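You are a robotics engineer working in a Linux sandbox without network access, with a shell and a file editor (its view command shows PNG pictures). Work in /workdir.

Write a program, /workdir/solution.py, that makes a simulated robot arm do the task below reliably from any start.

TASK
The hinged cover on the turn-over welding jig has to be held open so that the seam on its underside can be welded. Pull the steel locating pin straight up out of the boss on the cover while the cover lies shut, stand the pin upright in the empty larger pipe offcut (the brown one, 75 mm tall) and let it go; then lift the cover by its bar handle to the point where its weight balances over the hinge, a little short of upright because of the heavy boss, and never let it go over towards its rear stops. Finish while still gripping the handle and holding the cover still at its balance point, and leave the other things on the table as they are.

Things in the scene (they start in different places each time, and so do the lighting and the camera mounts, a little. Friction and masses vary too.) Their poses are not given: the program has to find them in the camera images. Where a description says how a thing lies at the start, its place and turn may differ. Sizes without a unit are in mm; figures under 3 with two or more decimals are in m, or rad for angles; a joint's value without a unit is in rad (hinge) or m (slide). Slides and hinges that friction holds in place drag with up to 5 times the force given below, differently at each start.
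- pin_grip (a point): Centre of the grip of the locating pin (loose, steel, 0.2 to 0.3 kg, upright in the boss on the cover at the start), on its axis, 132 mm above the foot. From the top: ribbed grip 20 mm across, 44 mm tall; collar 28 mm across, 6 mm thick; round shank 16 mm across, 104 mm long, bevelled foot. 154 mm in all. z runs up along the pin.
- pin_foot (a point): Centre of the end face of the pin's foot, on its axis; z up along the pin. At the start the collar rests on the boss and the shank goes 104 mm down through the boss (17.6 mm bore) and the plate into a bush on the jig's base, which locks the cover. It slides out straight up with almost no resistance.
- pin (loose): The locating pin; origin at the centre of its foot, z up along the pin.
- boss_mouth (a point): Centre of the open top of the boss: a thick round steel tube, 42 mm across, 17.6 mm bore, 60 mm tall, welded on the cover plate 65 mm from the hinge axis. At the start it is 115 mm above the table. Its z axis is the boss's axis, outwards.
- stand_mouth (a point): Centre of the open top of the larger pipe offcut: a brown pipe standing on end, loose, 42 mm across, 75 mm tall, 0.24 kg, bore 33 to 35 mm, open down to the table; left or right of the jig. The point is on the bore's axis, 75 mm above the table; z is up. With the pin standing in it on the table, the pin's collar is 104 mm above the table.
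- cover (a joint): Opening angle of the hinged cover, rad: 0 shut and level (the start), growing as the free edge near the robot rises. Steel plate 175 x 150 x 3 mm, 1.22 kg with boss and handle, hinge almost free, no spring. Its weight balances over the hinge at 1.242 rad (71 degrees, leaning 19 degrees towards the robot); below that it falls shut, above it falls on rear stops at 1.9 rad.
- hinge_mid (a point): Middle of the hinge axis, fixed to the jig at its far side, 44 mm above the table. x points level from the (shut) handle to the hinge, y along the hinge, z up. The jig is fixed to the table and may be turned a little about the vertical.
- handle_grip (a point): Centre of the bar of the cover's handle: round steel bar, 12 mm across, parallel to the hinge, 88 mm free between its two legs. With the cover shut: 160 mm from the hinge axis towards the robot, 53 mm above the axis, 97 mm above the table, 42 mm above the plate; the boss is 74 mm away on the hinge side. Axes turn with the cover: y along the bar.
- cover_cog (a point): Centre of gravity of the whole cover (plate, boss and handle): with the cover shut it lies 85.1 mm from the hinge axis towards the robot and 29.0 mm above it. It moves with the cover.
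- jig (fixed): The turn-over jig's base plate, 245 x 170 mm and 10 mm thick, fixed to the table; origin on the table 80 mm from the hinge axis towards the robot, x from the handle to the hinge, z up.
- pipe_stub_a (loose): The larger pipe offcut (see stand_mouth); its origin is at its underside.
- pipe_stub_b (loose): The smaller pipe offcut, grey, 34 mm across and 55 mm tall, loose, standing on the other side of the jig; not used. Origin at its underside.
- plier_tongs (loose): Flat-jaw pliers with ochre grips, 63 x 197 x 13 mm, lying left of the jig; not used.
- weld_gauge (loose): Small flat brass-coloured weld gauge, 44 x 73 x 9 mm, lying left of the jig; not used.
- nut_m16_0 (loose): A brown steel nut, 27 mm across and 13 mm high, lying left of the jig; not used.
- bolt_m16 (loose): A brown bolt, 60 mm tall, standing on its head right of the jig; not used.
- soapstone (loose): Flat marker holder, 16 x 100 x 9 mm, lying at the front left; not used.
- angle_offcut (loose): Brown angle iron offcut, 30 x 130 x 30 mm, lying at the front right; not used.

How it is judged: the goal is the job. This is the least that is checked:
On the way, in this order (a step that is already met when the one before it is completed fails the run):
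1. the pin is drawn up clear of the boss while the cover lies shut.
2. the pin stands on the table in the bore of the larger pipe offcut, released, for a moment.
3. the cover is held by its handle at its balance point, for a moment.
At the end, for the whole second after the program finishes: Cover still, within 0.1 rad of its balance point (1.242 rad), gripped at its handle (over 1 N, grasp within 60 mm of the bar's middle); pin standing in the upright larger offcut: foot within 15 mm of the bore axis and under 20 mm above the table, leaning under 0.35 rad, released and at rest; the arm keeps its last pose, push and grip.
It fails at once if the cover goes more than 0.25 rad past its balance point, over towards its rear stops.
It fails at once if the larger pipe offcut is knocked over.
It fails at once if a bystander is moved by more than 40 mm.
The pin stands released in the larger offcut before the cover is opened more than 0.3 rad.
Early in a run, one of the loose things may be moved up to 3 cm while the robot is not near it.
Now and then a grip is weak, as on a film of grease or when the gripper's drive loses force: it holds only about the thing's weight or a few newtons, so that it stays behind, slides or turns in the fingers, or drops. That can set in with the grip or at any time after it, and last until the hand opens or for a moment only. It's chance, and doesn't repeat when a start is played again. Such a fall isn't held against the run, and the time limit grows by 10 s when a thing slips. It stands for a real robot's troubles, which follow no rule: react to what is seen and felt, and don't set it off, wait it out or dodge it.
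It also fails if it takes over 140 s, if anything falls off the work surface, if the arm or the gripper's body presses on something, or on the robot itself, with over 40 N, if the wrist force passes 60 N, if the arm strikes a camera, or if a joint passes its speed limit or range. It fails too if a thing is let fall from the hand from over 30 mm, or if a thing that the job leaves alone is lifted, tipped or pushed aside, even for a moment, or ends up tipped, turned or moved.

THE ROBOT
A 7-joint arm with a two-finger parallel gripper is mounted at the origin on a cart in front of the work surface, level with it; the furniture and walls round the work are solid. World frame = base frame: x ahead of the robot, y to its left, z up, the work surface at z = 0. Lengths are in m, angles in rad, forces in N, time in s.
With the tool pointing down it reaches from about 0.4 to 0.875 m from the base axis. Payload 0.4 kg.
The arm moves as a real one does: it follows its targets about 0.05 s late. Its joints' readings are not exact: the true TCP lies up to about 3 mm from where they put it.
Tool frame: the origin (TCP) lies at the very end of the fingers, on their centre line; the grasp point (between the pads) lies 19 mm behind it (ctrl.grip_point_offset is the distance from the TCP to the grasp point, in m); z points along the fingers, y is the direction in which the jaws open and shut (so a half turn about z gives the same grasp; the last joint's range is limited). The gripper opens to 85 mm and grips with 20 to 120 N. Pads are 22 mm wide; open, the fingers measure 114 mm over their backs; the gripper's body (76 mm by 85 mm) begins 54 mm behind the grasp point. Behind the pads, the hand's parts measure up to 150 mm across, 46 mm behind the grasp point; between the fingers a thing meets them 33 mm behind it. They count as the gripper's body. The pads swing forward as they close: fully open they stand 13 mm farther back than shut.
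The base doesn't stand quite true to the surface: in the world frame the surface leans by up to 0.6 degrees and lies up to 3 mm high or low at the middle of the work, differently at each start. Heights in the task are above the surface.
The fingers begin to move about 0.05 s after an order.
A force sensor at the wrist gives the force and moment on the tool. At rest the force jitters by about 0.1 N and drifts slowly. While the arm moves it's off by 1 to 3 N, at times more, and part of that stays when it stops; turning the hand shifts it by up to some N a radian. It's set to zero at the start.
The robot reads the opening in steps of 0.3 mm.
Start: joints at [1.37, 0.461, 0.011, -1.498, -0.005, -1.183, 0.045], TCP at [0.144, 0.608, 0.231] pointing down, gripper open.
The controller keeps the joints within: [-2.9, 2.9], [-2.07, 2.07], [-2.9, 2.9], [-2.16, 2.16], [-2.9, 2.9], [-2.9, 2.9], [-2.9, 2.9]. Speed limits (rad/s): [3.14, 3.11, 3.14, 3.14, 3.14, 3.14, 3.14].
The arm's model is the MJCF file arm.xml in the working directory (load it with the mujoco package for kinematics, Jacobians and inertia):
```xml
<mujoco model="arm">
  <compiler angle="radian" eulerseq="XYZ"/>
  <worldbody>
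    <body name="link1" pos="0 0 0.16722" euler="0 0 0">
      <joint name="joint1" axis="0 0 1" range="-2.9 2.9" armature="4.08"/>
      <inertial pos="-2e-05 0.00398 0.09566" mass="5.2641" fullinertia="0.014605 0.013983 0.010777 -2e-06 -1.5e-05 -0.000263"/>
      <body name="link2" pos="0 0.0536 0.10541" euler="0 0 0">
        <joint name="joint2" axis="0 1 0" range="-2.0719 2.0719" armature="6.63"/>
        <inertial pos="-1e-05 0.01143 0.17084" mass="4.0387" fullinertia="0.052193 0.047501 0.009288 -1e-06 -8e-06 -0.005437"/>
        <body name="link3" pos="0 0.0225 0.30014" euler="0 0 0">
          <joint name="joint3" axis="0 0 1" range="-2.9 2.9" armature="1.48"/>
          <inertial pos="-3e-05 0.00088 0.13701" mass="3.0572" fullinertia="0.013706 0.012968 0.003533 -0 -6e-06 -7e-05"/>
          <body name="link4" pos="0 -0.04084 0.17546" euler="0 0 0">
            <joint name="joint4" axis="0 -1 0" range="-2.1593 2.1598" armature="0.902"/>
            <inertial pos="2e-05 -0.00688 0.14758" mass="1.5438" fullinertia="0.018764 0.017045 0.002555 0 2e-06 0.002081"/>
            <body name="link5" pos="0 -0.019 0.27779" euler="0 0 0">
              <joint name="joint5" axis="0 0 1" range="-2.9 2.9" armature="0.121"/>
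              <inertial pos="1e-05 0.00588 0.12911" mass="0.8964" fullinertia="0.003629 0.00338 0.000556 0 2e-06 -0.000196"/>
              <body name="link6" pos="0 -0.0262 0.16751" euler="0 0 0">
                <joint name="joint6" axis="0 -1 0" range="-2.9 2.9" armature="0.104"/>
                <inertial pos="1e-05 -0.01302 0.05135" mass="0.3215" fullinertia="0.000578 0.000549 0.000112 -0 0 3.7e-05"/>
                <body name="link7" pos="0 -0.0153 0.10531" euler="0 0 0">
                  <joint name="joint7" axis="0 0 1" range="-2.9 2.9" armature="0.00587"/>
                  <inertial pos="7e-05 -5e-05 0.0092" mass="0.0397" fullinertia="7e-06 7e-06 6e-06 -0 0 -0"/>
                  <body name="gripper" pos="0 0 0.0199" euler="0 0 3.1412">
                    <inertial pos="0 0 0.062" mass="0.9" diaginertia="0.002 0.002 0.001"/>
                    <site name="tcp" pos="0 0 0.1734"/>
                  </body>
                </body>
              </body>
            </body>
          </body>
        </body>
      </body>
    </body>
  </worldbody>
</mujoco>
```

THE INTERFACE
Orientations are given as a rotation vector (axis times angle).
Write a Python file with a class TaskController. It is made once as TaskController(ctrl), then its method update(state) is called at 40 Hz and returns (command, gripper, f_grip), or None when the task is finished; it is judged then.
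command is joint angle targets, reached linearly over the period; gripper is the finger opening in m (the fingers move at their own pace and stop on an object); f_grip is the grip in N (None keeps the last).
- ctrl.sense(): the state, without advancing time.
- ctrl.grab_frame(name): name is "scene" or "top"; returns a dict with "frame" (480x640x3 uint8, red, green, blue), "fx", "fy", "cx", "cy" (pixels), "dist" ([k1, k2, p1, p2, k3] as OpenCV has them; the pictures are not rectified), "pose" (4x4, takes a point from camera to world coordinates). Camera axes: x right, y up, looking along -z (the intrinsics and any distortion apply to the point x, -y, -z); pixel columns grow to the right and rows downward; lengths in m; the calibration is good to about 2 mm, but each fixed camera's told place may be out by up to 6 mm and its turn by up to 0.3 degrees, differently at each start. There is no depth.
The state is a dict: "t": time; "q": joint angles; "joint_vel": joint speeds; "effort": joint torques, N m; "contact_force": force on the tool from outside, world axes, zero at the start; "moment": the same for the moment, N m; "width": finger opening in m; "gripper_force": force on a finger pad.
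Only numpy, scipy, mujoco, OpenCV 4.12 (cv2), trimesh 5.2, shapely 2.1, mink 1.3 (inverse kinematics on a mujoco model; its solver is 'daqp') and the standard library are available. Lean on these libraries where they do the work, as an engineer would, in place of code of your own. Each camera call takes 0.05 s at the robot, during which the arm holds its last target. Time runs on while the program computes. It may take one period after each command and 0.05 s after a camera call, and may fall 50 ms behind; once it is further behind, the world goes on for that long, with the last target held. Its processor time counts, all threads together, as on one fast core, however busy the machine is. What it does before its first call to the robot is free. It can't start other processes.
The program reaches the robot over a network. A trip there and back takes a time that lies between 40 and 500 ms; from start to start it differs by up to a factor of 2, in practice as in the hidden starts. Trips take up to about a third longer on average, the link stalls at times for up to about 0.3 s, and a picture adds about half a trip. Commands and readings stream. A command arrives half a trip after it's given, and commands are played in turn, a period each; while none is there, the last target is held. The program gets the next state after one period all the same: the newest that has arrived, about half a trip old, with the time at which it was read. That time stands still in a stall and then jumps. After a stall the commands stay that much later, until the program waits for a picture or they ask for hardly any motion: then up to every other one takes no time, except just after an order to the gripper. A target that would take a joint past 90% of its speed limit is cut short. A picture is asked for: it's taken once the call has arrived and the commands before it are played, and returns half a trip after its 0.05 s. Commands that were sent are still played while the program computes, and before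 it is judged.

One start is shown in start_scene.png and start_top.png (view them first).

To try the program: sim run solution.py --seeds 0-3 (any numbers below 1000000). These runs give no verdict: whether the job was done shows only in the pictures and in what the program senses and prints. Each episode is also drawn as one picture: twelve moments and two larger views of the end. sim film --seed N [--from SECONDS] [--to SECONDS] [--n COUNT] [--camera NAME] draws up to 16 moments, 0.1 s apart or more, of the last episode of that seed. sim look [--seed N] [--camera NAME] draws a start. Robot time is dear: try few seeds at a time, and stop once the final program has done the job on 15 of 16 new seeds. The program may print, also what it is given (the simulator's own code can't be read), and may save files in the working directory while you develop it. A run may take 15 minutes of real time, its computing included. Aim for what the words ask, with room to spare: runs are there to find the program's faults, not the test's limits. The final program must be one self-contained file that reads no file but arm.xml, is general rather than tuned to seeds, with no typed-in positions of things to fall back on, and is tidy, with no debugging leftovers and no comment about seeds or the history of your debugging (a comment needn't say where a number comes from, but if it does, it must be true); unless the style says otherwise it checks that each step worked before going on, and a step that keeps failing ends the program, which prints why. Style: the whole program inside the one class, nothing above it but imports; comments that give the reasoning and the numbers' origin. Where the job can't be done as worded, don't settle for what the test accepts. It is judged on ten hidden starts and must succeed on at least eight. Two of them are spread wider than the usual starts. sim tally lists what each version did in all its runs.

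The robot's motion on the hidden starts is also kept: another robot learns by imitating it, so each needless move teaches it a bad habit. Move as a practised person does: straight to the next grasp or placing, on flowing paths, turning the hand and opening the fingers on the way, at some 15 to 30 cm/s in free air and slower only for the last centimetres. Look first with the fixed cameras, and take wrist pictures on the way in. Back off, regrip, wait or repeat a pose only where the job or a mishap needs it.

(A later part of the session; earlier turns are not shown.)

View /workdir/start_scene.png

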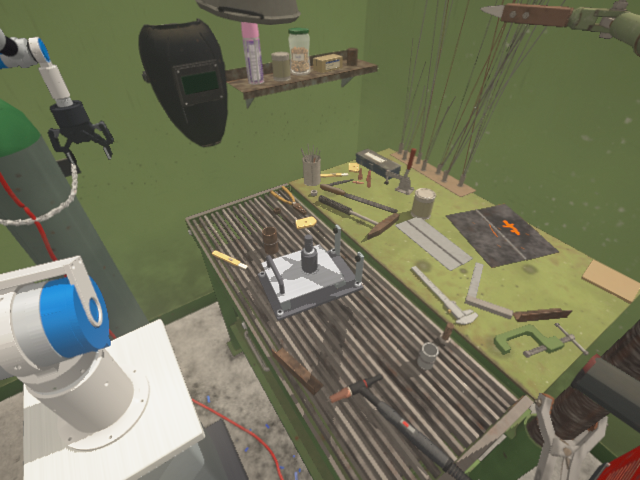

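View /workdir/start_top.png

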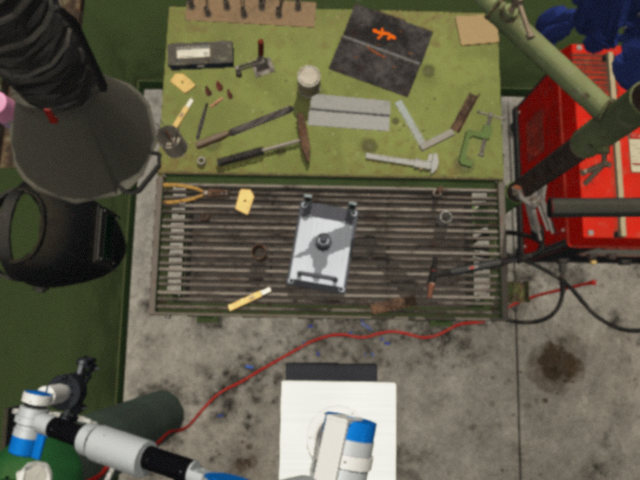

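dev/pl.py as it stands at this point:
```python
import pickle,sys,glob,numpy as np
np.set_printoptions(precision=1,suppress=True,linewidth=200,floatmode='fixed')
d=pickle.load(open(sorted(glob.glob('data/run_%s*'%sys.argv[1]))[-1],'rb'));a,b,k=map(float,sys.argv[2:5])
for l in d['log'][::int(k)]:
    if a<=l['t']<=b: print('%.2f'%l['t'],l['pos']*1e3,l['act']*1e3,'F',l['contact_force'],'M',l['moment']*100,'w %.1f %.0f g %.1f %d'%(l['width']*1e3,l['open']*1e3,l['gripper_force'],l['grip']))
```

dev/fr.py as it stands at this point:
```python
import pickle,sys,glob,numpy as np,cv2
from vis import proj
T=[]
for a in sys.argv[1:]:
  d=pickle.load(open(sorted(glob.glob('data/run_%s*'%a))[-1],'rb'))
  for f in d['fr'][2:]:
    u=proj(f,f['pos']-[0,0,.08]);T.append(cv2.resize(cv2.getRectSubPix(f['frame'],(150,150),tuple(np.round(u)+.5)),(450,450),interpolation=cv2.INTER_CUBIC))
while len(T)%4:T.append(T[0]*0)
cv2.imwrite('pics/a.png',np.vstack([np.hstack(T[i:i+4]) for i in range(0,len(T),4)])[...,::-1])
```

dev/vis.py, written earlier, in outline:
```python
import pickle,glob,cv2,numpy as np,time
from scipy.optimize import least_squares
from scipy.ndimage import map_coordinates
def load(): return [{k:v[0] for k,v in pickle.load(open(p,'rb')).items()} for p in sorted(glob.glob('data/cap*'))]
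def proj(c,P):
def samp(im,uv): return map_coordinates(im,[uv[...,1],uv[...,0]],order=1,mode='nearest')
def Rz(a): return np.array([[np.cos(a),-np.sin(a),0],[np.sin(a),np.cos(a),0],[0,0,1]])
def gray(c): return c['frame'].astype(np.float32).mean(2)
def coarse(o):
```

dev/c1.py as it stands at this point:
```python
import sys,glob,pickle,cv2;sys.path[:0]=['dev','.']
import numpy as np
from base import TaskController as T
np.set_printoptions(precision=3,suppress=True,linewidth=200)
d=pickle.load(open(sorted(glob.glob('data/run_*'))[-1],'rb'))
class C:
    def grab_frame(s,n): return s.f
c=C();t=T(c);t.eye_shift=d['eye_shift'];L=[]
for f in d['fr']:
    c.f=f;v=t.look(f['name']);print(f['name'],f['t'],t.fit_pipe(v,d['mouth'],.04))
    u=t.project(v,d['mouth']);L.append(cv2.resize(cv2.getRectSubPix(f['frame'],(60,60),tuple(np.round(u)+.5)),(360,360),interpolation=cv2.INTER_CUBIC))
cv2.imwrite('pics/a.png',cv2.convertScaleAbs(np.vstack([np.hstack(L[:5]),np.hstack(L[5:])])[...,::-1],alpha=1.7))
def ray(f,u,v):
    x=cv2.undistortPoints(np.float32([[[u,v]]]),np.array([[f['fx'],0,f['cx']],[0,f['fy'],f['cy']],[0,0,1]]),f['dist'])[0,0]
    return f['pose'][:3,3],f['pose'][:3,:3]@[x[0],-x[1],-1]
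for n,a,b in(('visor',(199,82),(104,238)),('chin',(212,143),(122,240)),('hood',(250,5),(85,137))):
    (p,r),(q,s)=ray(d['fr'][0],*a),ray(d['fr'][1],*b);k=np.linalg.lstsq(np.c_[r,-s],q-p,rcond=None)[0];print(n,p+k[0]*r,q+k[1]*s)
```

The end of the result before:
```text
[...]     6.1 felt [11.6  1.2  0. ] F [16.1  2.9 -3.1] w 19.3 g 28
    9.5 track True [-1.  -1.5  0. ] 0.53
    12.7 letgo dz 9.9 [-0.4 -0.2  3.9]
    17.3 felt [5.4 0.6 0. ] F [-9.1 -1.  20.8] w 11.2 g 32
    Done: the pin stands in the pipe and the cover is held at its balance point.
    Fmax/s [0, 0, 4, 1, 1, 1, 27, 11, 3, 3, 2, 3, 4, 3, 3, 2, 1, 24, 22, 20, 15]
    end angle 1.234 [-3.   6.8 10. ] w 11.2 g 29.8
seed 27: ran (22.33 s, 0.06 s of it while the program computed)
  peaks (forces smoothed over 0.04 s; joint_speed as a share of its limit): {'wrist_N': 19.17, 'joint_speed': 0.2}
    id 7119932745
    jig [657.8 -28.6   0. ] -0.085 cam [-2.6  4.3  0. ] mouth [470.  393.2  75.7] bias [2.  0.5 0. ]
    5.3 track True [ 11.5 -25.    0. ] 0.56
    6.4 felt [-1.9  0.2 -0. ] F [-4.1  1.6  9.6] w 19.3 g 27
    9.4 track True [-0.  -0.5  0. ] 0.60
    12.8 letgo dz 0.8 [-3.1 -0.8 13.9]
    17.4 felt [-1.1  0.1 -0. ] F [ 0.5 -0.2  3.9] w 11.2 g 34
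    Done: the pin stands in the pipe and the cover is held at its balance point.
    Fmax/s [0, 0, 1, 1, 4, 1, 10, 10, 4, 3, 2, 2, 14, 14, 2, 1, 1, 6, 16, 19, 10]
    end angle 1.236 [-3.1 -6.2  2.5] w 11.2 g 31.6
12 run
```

```bash
cd /workdir; python dev/pl.py 6970971048 6 7.8 3;echo;  python dev/pl.py 7072809226 5 13.5 6; python dev/fr.py 6970971048 7072809226 7015395396 6970970572
cat > dev/c5.py <<'E'
from vis import *
np.set_printoptions(precision=1,suppress=True,linewidth=200)
R=[]
for p in sorted(glob.glob('data/run_*'))[1:]:
    d=pickle.load(open(p,'rb'));r=[]
    k=np.arange(-.03,.03,.00025)
    for f in d['fr'][:2]:
        g=gray(f)
        def edge(P0,P1,n):
            P=np.linspace(P0,P1,20)[:,None]+k[:,None]*np.array(n);v=samp(g,proj(f,P));return np.median(k[(v[:,:-16]-v[:,16:]).argmax(1)+8])*1e3
        r+=[edge([.14,-.14,0],[.14,.0,0],[1,0,0]),edge([.03,-.16,0],[.12,-.16,0],[0,-1,0]),edge([.08,.16,0],[.12,.16,0],[0,1,0])]
    l=[l for l in d['log'] if l['gripper_force']>15][4];X=Rz(d['yaw'])[:,0]
    felt=(l['act']+1e-4*l['contact_force']-d['jig'])@X+.065
    print(np.array(r),d['eye_shift']['scene'][:2]*1e3,d['eye_shift']['top'][:2]*1e3,round(felt*1e3,1))
E
python dev/c5.py
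```

View /workdir/pics/a.png

```text
6.13 [597.0 -38.3 128.0] [597.7 -38.5 128.0] F [1.8 0.1 1.5] M [ -4.1 -51.0   0.9] w 19.3 0 g 27.0 25
6.21 [597.0 -38.3 128.1] [597.7 -38.5 128.0] F [ 1.9 -0.2  1.7] M [ -5.8 -50.6   1.7] w 19.3 0 g 27.0 25
6.27 [597.2 -38.3 128.6] [597.7 -38.5 128.0] F [ 1.8 -0.1  1.5] M [ -4.8 -50.5   1.8] w 19.3 0 g 27.0 25
6.34 [597.6 -38.3 130.7] [597.7 -38.5 128.0] F [2.5 0.1 1.2] M [ -6.0 -62.8   1.7] w 19.3 0 g 27.1 25
6.42 [598.0 -38.3 135.7] [597.6 -38.5 128.0] F [ 2.8 -0.1  1.0] M [ -4.9 -71.2   1.3] w 19.3 0 g 27.1 25
6.48 [598.3 -38.4 143.7] [597.6 -38.5 128.0] F [ 3.1 -0.0  0.5] M [ -5.6 -78.0   2.3] w 19.3 0 g 27.1 25
6.58 [598.4 -38.4 154.0] [597.6 -38.5 128.0] F [ 3.6 -0.2  0.3] M [ -6.6 -89.6   2.3] w 19.3 0 g 27.1 25
6.64 [598.4 -38.4 165.1] [597.6 -38.5 128.0] F [ 4.2 -0.2  0.3] M [ -7.9 -97.0   2.0] w 19.3 0 g 27.1 25
6.72 [598.4 -38.4 176.4] [597.5 -38.5 128.1] F [ 5.1 -0.3 -0.1] M [ -10.1 -118.1    2.5] w 19.3 0 g 27.1 25
6.81 [598.4 -38.4 187.6] [597.3 -38.5 128.2] F [ 7.8 -0.5 -2.7] M [ -13.6 -175.0    5.1] w 19.3 0 g 27.2 25
6.85 [598.4 -38.4 198.9] [597.3 -38.5 128.7] F [ 8.4 -0.6 -2.5] M [ -14.3 -185.6    4.3] w 19.3 0 g 27.4 25
6.92 [598.4 -38.4 210.1] [597.2 -38.5 131.5] F [ 9.3 -1.0 -3.1] M [ -14.1 -199.4    3.7] w 19.3 0 g 27.0 25
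7.00 [598.4 -38.4 221.4] [597.0 -38.5 138.6] F [ 8.3 -0.6 -2.4] M [ -13.3 -181.5    3.7] w 19.3 0 g 24.4 25
7.06 [598.4 -38.4 232.6] [596.6 -38.5 146.4] F [ 7.1 -0.3 -1.7] M [ -14.2 -161.5    4.6] w 19.0 0 g 24.4 25
7.18 [598.3 -38.2 243.8] [596.5 -38.5 165.6] F [ 6.4 -0.8 -0.8] M [  -8.1 -128.8    3.7] w 17.2 0 g 24.2 25
7.24 [597.8 -36.1 253.9] [593.9 -38.3 174.0] F [-1.2  0.2  0.2] M [-0.4  6.5 -0.0] w 8.5 0 g 0.0 25
7.32 [596.4 -31.1 260.1] [593.4 -38.3 185.0] F [ 0.2  0.7 -0.6] M [0.5 0.3 0.5] w 0.3 0 g 0.0 25
7.38 [595.1 -26.1 262.8] [593.9 -38.3 195.7] F [0.2 0.4 0.3] M [ 0.2 -1.9 -0.3] w 0.0 0 g 0.0 25
7.49 [594.4 -23.6 263.5] [594.3 -38.3 212.4] F [ 0.2  0.8 -0.1] M [-1.8 -0.7  1.8] w 0.0 0 g 0.0 25
7.56 [594.4 -23.6 263.5] [594.4 -38.3 222.4] F [ 0.2  0.6 -1.1] M [-0.3 -1.8 -0.0] w 0.0 56 g 0.0 25

5.12 [574.1 -26.9 128.0] [576.0 -26.7 176.6] F [0.6 0.2 0.3] M [ 0.1 -4.7  0.6] w 55.9 56 g 0.0 25
6.04 [574.1 -26.9 128.0] [580.9 -26.9 129.3] F [26.4  3.5 -8.1] M [  52.9 -334.5    7.5] w 19.3 0 g 21.1 25
6.22 [574.2 -26.9 128.0] [580.9 -26.8 129.4] F [16.1  2.7 -3.2] M [  48.7 -258.6    7.2] w 19.3 0 g 28.2 25
6.33 [575.3 -26.8 128.3] [580.9 -26.9 129.4] F [15.9  2.3 -1.6] M [  40.8 -267.0    6.3] w 19.3 0 g 28.3 25
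6.49 [578.8 -26.4 129.2] [580.9 -26.9 129.4] F [15.9  2.4 -1.8] M [  40.9 -267.2    6.0] w 19.3 0 g 28.3 25
6.67 [583.0 -26.0 131.3] [580.9 -26.9 129.4] F [16.1  2.5 -1.7] M [  42.3 -267.7    6.1] w 19.3 0 g 28.3 25
6.79 [585.4 -25.8 142.0] [580.9 -26.9 129.4] F [16.1  2.5 -1.8] M [  41.2 -267.8    5.8] w 19.3 0 g 28.3 25
6.91 [585.7 -25.7 162.8] [580.9 -26.9 129.5] F [15.5  2.2 -2.7] M [  32.4 -261.3    6.2] w 19.3 0 g 28.0 25
7.12 [585.7 -25.7 185.3] [581.1 -27.0 129.8] F [ 6.8  1.0 -0.5] M [  19.4 -131.6    2.1] w 19.3 0 g 27.8 25
7.28 [585.7 -25.7 207.8] [581.4 -27.0 130.0] F [ 2.1 -0.3 -3.2] M [  2.2 -51.2   0.0] w 19.3 0 g 27.5 25
7.41 [585.7 -25.7 230.3] [582.2 -26.3 134.9] F [ 0.7  0.3 -3.8] M [  2.5 -35.5   0.8] w 19.3 0 g 26.9 25
7.58 [585.4 -24.2 252.0] [583.3 -25.7 158.9] F [-0.5  0.0 -3.2] M [-1.2  2.8 -0.9] w 19.3 0 g 25.8 25
7.68 [581.5  -6.7 264.7] [583.7 -25.6 176.2] F [-1.1  0.4 -2.3] M [-1.7 26.0 -0.8] w 19.3 0 g 25.6 25
7.83 [573.2  30.3 264.6] [583.8 -25.6 199.1] F [-0.5  0.3 -2.9] M [-1.2 22.9 -0.4] w 19.3 0 g 25.6 25
7.99 [564.2  71.1 260.1] [583.9 -25.6 222.8] F [-0.5  0.1 -3.8] M [ 1.6 20.6 -1.4] w 19.3 0 g 25.6 25
8.18 [555.1 111.8 255.2] [584.5 -24.4 250.0] F [ 0.2 -0.6 -2.0] M [-5.1 -1.5 -0.9] w 19.3 0 g 25.5 25
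8.32 [546.1 152.5 250.3] [582.2  -9.9 265.0] F [ 0.4 -1.1 -1.2] M [-5.8  0.1  1.2] w 19.3 0 g 25.5 25
8.46 [537.0 193.2 245.4] [575.8  21.0 267.6] F [-0.1  0.6 -1.8] M [-3.6  2.0 -0.8] w 19.3 0 g 25.5 25
8.62 [528.0 234.0 240.5] [565.4  68.8 262.4] F [-0.2  0.3 -2.3] M [ 3.4  1.3 -1.4] w 19.3 0 g 25.5 25
8.76 [518.9 274.7 235.7] [557.5 105.0 258.1] F [ 0.3 -0.5 -2.5] M [ 1.5  0.1 -0.5] w 19.3 0 g 25.5 25
8.90 [509.9 315.4 230.8] [549.2 143.3 253.5] F [ 0.4 -0.0 -2.7] M [ 0.9  0.6 -0.6] w 19.3 0 g 25.5 25
9.08 [500.8 356.0 225.9] [538.3 193.1 249.8] F [ 0.6  0.6 -2.4] M [ 1.1  0.3 -0.1] w 19.3 0 g 25.5 25
9.22 [493.4 389.6 221.9] [530.6 229.4 248.4] F [ 0.5  0.5 -2.6] M [ 2.6  0.2 -0.2] w 19.3 0 g 25.5 25
9.37 [490.7 401.4 220.5] [519.5 269.1 241.6] F [-0.5 -0.5 -2.5] M [-0.5  5.4 -0.2] w 19.3 0 g 25.5 25
9.52 [490.6 401.9 220.4] [511.0 310.0 236.3] F [ 0.3  0.7 -1.9] M [ 3.3 -1.2  0.6] w 19.3 0 g 25.5 25
10.43 [490.6 401.9 219.9] [490.0 402.3 220.7] F [ 0.3 -0.1 -2.5] M [1.2 0.1 0.2] w 19.0 0 g 24.5 25
10.62 [490.2 401.3 215.2] [489.9 402.6 220.5] F [-0.1  0.0 -2.5] M [0.4 0.4 1.0] w 19.0 0 g 24.5 25
10.71 [489.7 400.6 205.6] [489.9 402.6 220.5] F [ 0.0 -0.0 -2.1] M [ 0.5 -0.5 -0.0] w 19.0 0 g 24.5 25
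10.95 [489.6 400.4 195.1] [490.5 401.9 220.4] F [-0.2  0.2 -2.4] M [-1.2  0.6 -0.1] w 19.0 0 g 24.5 25
11.09 [489.6 400.4 183.8] [491.4 402.3 220.1] F [ 0.3 -0.3 -2.4] M [0.0 2.3 0.2] w 19.0 0 g 24.5 25
11.22 [489.6 400.4 169.3] [491.9 402.4 217.8] F [ 0.0 -0.0 -2.1] M [-2.9  2.7 -0.6] w 19.0 0 g 24.5 25
11.35 [489.6 400.4 152.9] [491.1 401.6 211.3] F [-0.2 -0.2 -2.5] M [-1.3  1.0  0.5] w 19.0 0 g 24.5 25
11.54 [489.6 400.4 136.5] [489.8 400.4 196.3] F [ 0.0  0.1 -2.0] M [-1.3  0.7  0.1] w 19.0 0 g 24.5 25
11.68 [489.6 400.4 123.1] [489.9 400.4 185.8] F [ 0.1  0.1 -2.4] M [-0.8 -0.3  0.5] w 19.0 0 g 24.5 25
11.80 [489.6 400.4 116.7] [490.0 400.4 175.5] F [ 0.2  0.3 -2.2] M [-0.7 -0.9 -0.3] w 19.0 0 g 24.5 25
11.86 [489.6 400.4 114.0] [490.0 400.3 169.5] F [-0.1  0.1 -1.8] M [ 0.4  0.2 -1.1] w 19.0 0 g 24.5 25
12.13 [489.6 400.4 113.4] [489.8 400.0 138.9] F [-0.5 -0.2 -2.8] M [-0.3 -0.5  0.5] w 19.0 0 g 24.5 25
12.26 [489.6 400.4 113.4] [489.2 399.6 127.3] F [-0.4 -0.2 -3.5] M [-1.0  1.6 -0.3] w 19.0 0 g 24.5 25
12.41 [489.6 400.4 113.6] [490.7 401.0 124.3] F [-0.6 -0.1  3.2] M [-3.5 29.8 -0.6] w 19.0 0 g 26.5 25
12.57 [489.6 400.4 123.0] [490.2 401.1 117.2] F [-0.3 -0.4  3.9] M [-1.2 15.3  0.0] w 19.0 0 g 32.5 25
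12.69 [489.6 400.4 125.3] [490.1 401.0 114.8] F [-0.4 -0.2  3.9] M [-0.5 11.0  0.2] w 19.0 56 g 34.7 25
12.89 [489.6 400.4 125.3] [490.0 400.9 113.9] F [ 0.0 -0.1  4.4] M [ 0.6 -0.7 -1.0] w 19.0 56 g 34.6 25
13.03 [489.6 400.4 125.3] [489.9 400.9 113.9] F [0.5 0.6 3.2] M [10.2 -9.2  0.3] w 19.0 56 g 34.5 25
13.20 [489.6 400.4 125.3] [485.7 398.4 116.6] F [-0.0 -0.1 -3.0] M [-1.5  3.1  0.0] w 19.0 56 g 34.0 25
13.33 [489.6 400.4 125.3] [488.1 399.8 122.3] F [0.0 0.1 0.2] M [ 1.4 -0.3 -0.1] w 23.9 56 g 0.0 25
13.49 [489.6 400.4 127.1] [489.2 400.4 124.5] F [0.2 0.0 0.2] M [-0.2 -0.2  0.4] w 47.4 56 g 0.0 25
[14.3  1.1 -2.9  9.1  1.5 -1. ] [-1.1 -0.2] [2.  0.3] -0.4
[ 6.3 -4.4  6.3 17.5 -3.6  3.3] [ 4.1 -0.8] [-7.2  1.5] -0.0
[ 7.   0.4  0.3 14.8 -1.  -0.2] [2.6 0. ] [-4.6 -0. ] 0.3
[10.8 -6.5 10.5 10.  -5.   4.5] [-1.3 -0.8] [2.2 1.5] -0.1
[12.5 -4.   3.6  7.5  6.1 -6.2] [-1.9 -3.6] [3.4 6.5] 0.0
[ 12.5   2.5  -5.7  12.8  -9.  -28. ] [-0.4  3. ] [ 0.6 -5.3] -1.7
[11.8 -0.7  2.8  4.1 -5.   3. ] [-2.7 -0.4] [4.8 0.7] 0.9
[ 4.3  2.3 -3.4 14.8 -8.6  6.3] [3.8 3. ] [-6.8 -5.4] 2.6
[  8.4  13.8  -6.2   6.8   9.  -10.5] [-0.8 -2.1] [1.4 3.8] 0.2
[ 8.  -5.   9.  14.6 -7.2  7.3] [ 0.4 -0. ] [-0.8  0. ] -2.4
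[ 4.5 -1.5 -1.2  9.   1.  -2.9] [ 3.  -0.2] [-5.3  0.3] 7.1
[ 8.  -2.1  0.5 11.3  0.3 -4. ] [ 0.7 -2.7] [-1.3  4.8] 0.2
[ 8.4  2.3 -4.7  6.  -9.2  8.5] [0.7 3.1] [-1.3 -5.5] 4.6
[ 6.5 -2.1 -1.2  3.5 -6.4  3.3] [0.5 0.6] [-0.8 -1. ] 8.4
[ 7.5  2.1 -3.4  6.5  2.8 -4. ] [1.  1.5] [-1.9 -2.6] 4.6
[12.  -1.5 -0.2 13.5  3.8 -5.5] [ 1.5 -2.4] [-2.6  4.3] -1.1
```

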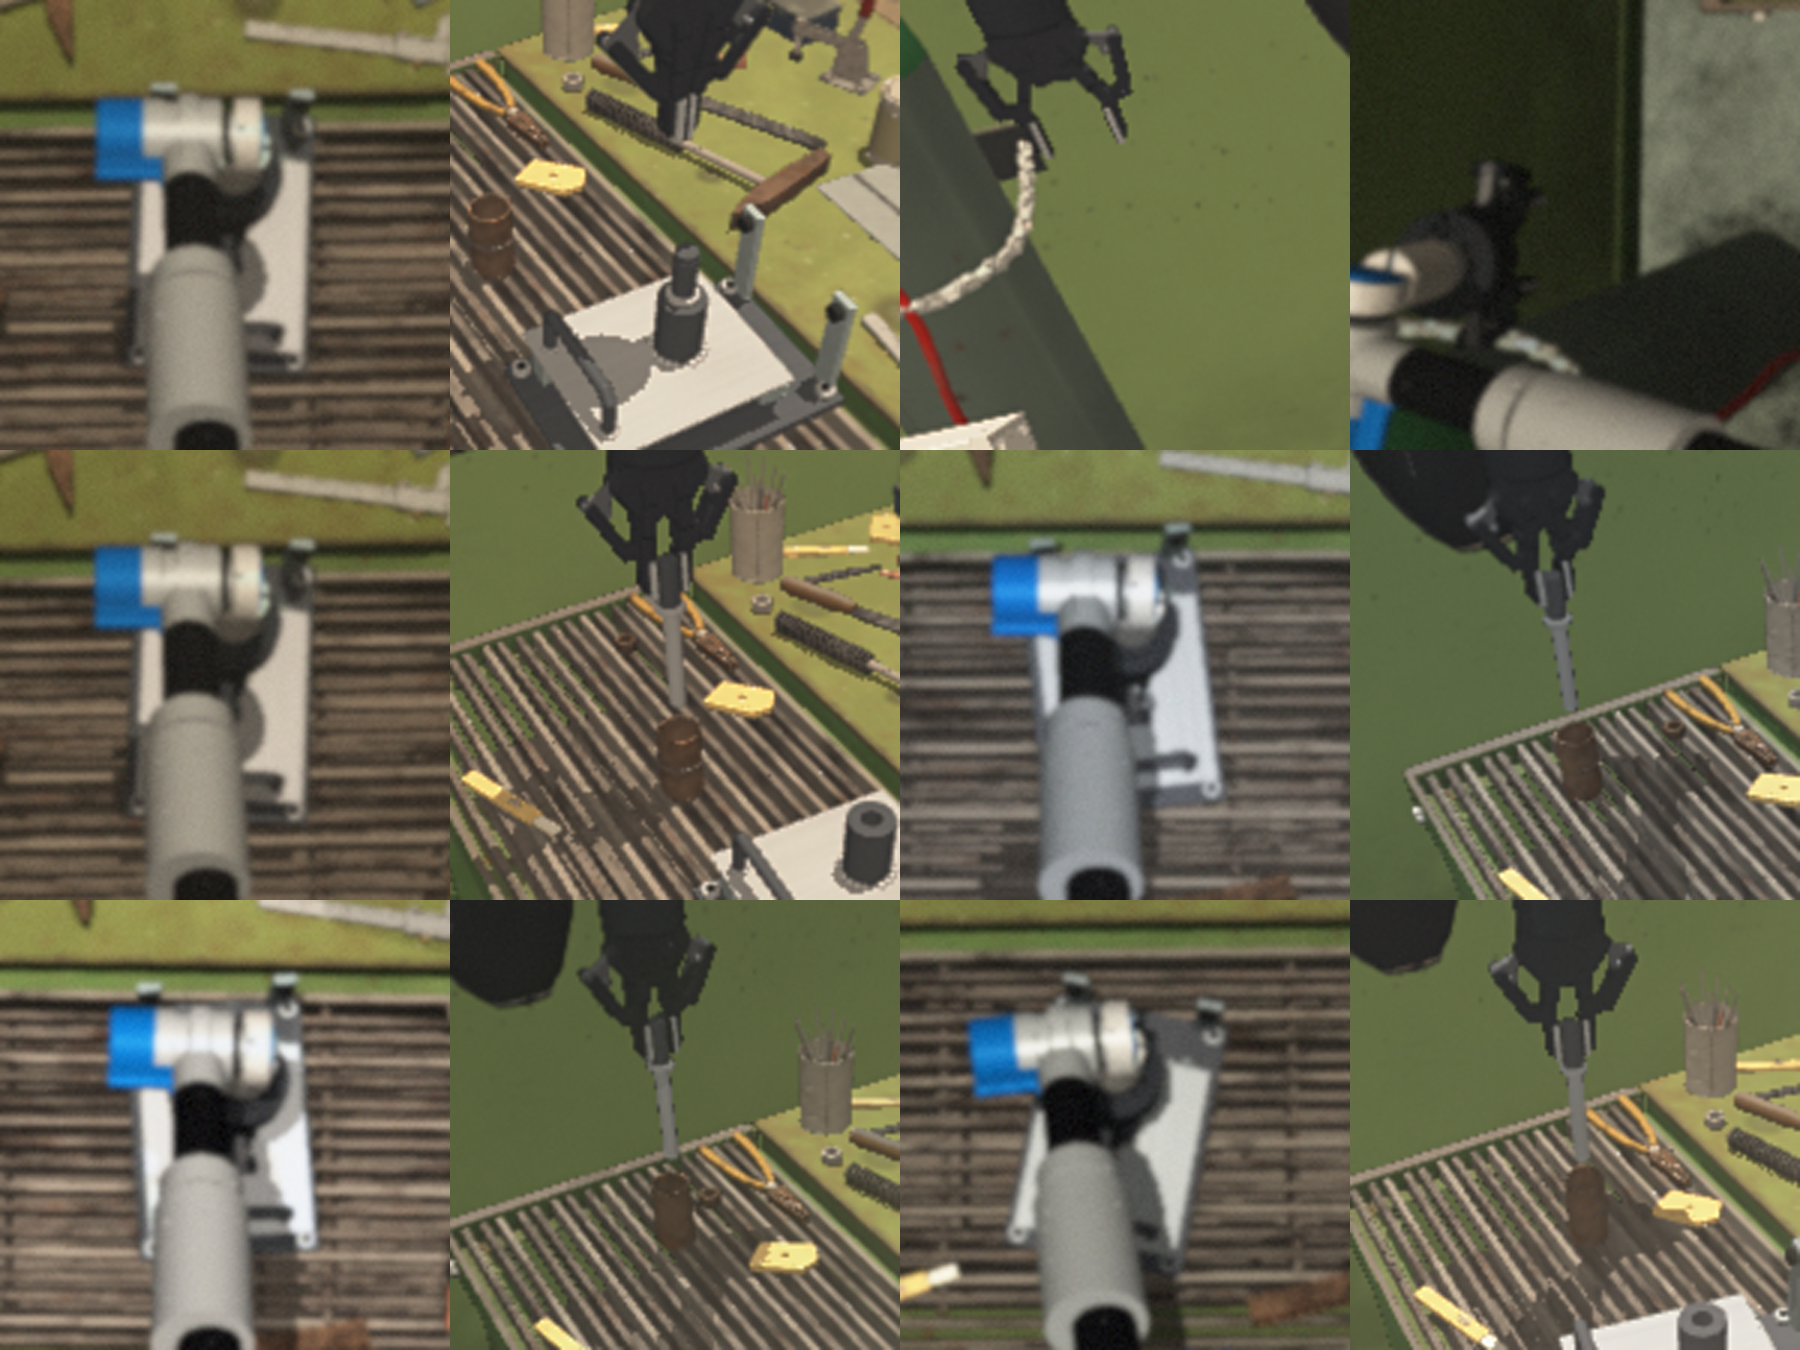

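```bash
cd /workdir; cat > dev/c6.py <<'E'
import pickle,glob,sys,numpy as np
np.set_printoptions(precision=1,suppress=True,linewidth=220,floatmode='fixed')
for p in sorted(glob.glob('data/run_*'))[int(sys.argv[1]):]:
    L=pickle.load(open(p,'rb'))['log'];g=[];on=False
    for l in L:
        held=.016<l['width']<.021 and l['open']==0
        if held and l['act'][2]>.16: on=True
        if on and (not held or l['act'][2]<.135): break
        if on:g.append(l['gripper_force'])
    if g: print(p[9:-4],round(g[0],1),np.array(g[::7])-g[0])
E
python dev/c6.py 1
```

```text
6729934259 26.3 [ 0.0 -0.1 -0.1 -0.1 -0.1 -0.1 -0.1 -0.1 -0.1 -0.1 -0.1 -0.1 -0.1 -0.1 -0.1 -0.1 -0.1 -0.1 -0.1 -0.1 -0.1 -0.1 -0.1 -0.1 -0.1]
6729970734 26.2 [ 0.0 -0.0 -0.0 -0.1 -0.1 -0.1 -0.1 -0.1 -0.1 -0.1 -0.1 -0.1 -0.1 -0.1 -0.1 -0.1 -0.1]
6730005568 28.0 [ 0.0 -0.5 -0.8 -1.4 -1.4 -1.4 -1.4 -1.4 -1.4 -1.4 -1.4 -1.4 -1.4 -1.4 -1.4 -1.4 -1.4 -1.4 -1.4 -1.4 -1.4]
6730023760 25.8 [ 0.0 -0.0 -0.0  0.0  0.0  0.0  0.0  0.1  0.1  0.1  0.1  0.1  0.1  0.1  0.1  0.1  0.1  0.1  0.1  0.1]
6970970322 26.9 [ 0.0 -0.1 -0.1 -0.1 -0.1 -0.1 -0.1 -0.1 -0.1 -0.1 -0.1 -0.1 -0.1 -0.1 -0.1 -0.1 -0.1 -0.1]
6970970572 27.2 [ 0.0 -0.6 -0.7 -2.0 -2.0 -2.0 -2.0 -2.0 -2.0 -2.0 -2.0 -2.0 -2.0 -2.0 -2.0 -2.0 -2.0 -2.0]
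6970971048 24.2 [0.0]
6971048286 27.6 [ 0.0  0.1  0.0 -0.8 -0.8 -0.8 -0.8 -0.8 -0.8 -0.8 -0.8 -0.8 -0.8 -0.8 -0.8 -0.8 -0.8]
7011625131 27.4 [ 0.0 -0.3 -0.3 -0.7 -0.8 -0.8 -0.8 -0.8 -0.8 -0.8 -0.8 -0.8 -0.8 -0.8 -0.8 -0.8 -0.8 -0.8 -0.8 -0.8 -0.8]
7014238313 25.2 [0.0 0.1 0.2 0.0 0.0 0.0 0.0 0.0 0.0 0.0 0.0 0.0 0.0 0.0 0.0 0.0 0.0 0.0 0.0]
7015395396 27.9 [ 0.0 -0.0 -0.0 -0.0 -0.0 -0.0 -0.0 -0.0 -0.0 -0.0 -0.0 -0.0 -0.0 -0.0 -0.0 -0.0 -0.0 -0.0 -0.0 -0.0 -0.0]
7065859843 27.1 [ 0.0 -0.1 -0.1 -0.1 -0.1 -0.1 -0.1 -0.1 -0.1 -0.1 -0.1 -0.1 -0.1 -0.1 -0.1 -0.1 -0.1 -0.1 -0.1 -0.1]
7067089156 27.6 [ 0.0 -0.3 -0.5 -0.6 -0.6 -0.6 -0.7 -0.7 -0.7 -0.7 -0.7 -0.7 -0.7 -0.7 -0.7 -0.7 -0.7 -0.7 -0.7 -0.7 -0.7]
7072809226 25.7 [ 0.0 -0.1 -0.1 -0.2 -0.2 -0.2 -0.2 -0.2 -0.2 -0.2 -0.2 -0.2 -1.2 -1.2 -1.2 -1.2 -1.2 -1.2 -1.2 -1.2 -1.2 -1.2]
7072981880 27.3 [ 0.0 -0.0 -0.0 -0.0 -0.0 -0.0 -0.0 -0.0 -0.0 -0.0 -0.0 -0.0 -0.0 -0.0 -0.0 -0.0 -0.0 -0.0]
7119932745 27.0 [ 0.0 -0.4 -0.4 -0.9 -0.9 -0.9 -0.9 -0.9 -0.9 -0.9 -0.9 -0.9 -0.9 -0.9 -0.9 -0.9 -0.9 -0.9 -0.9 -0.9 -0.9]
```

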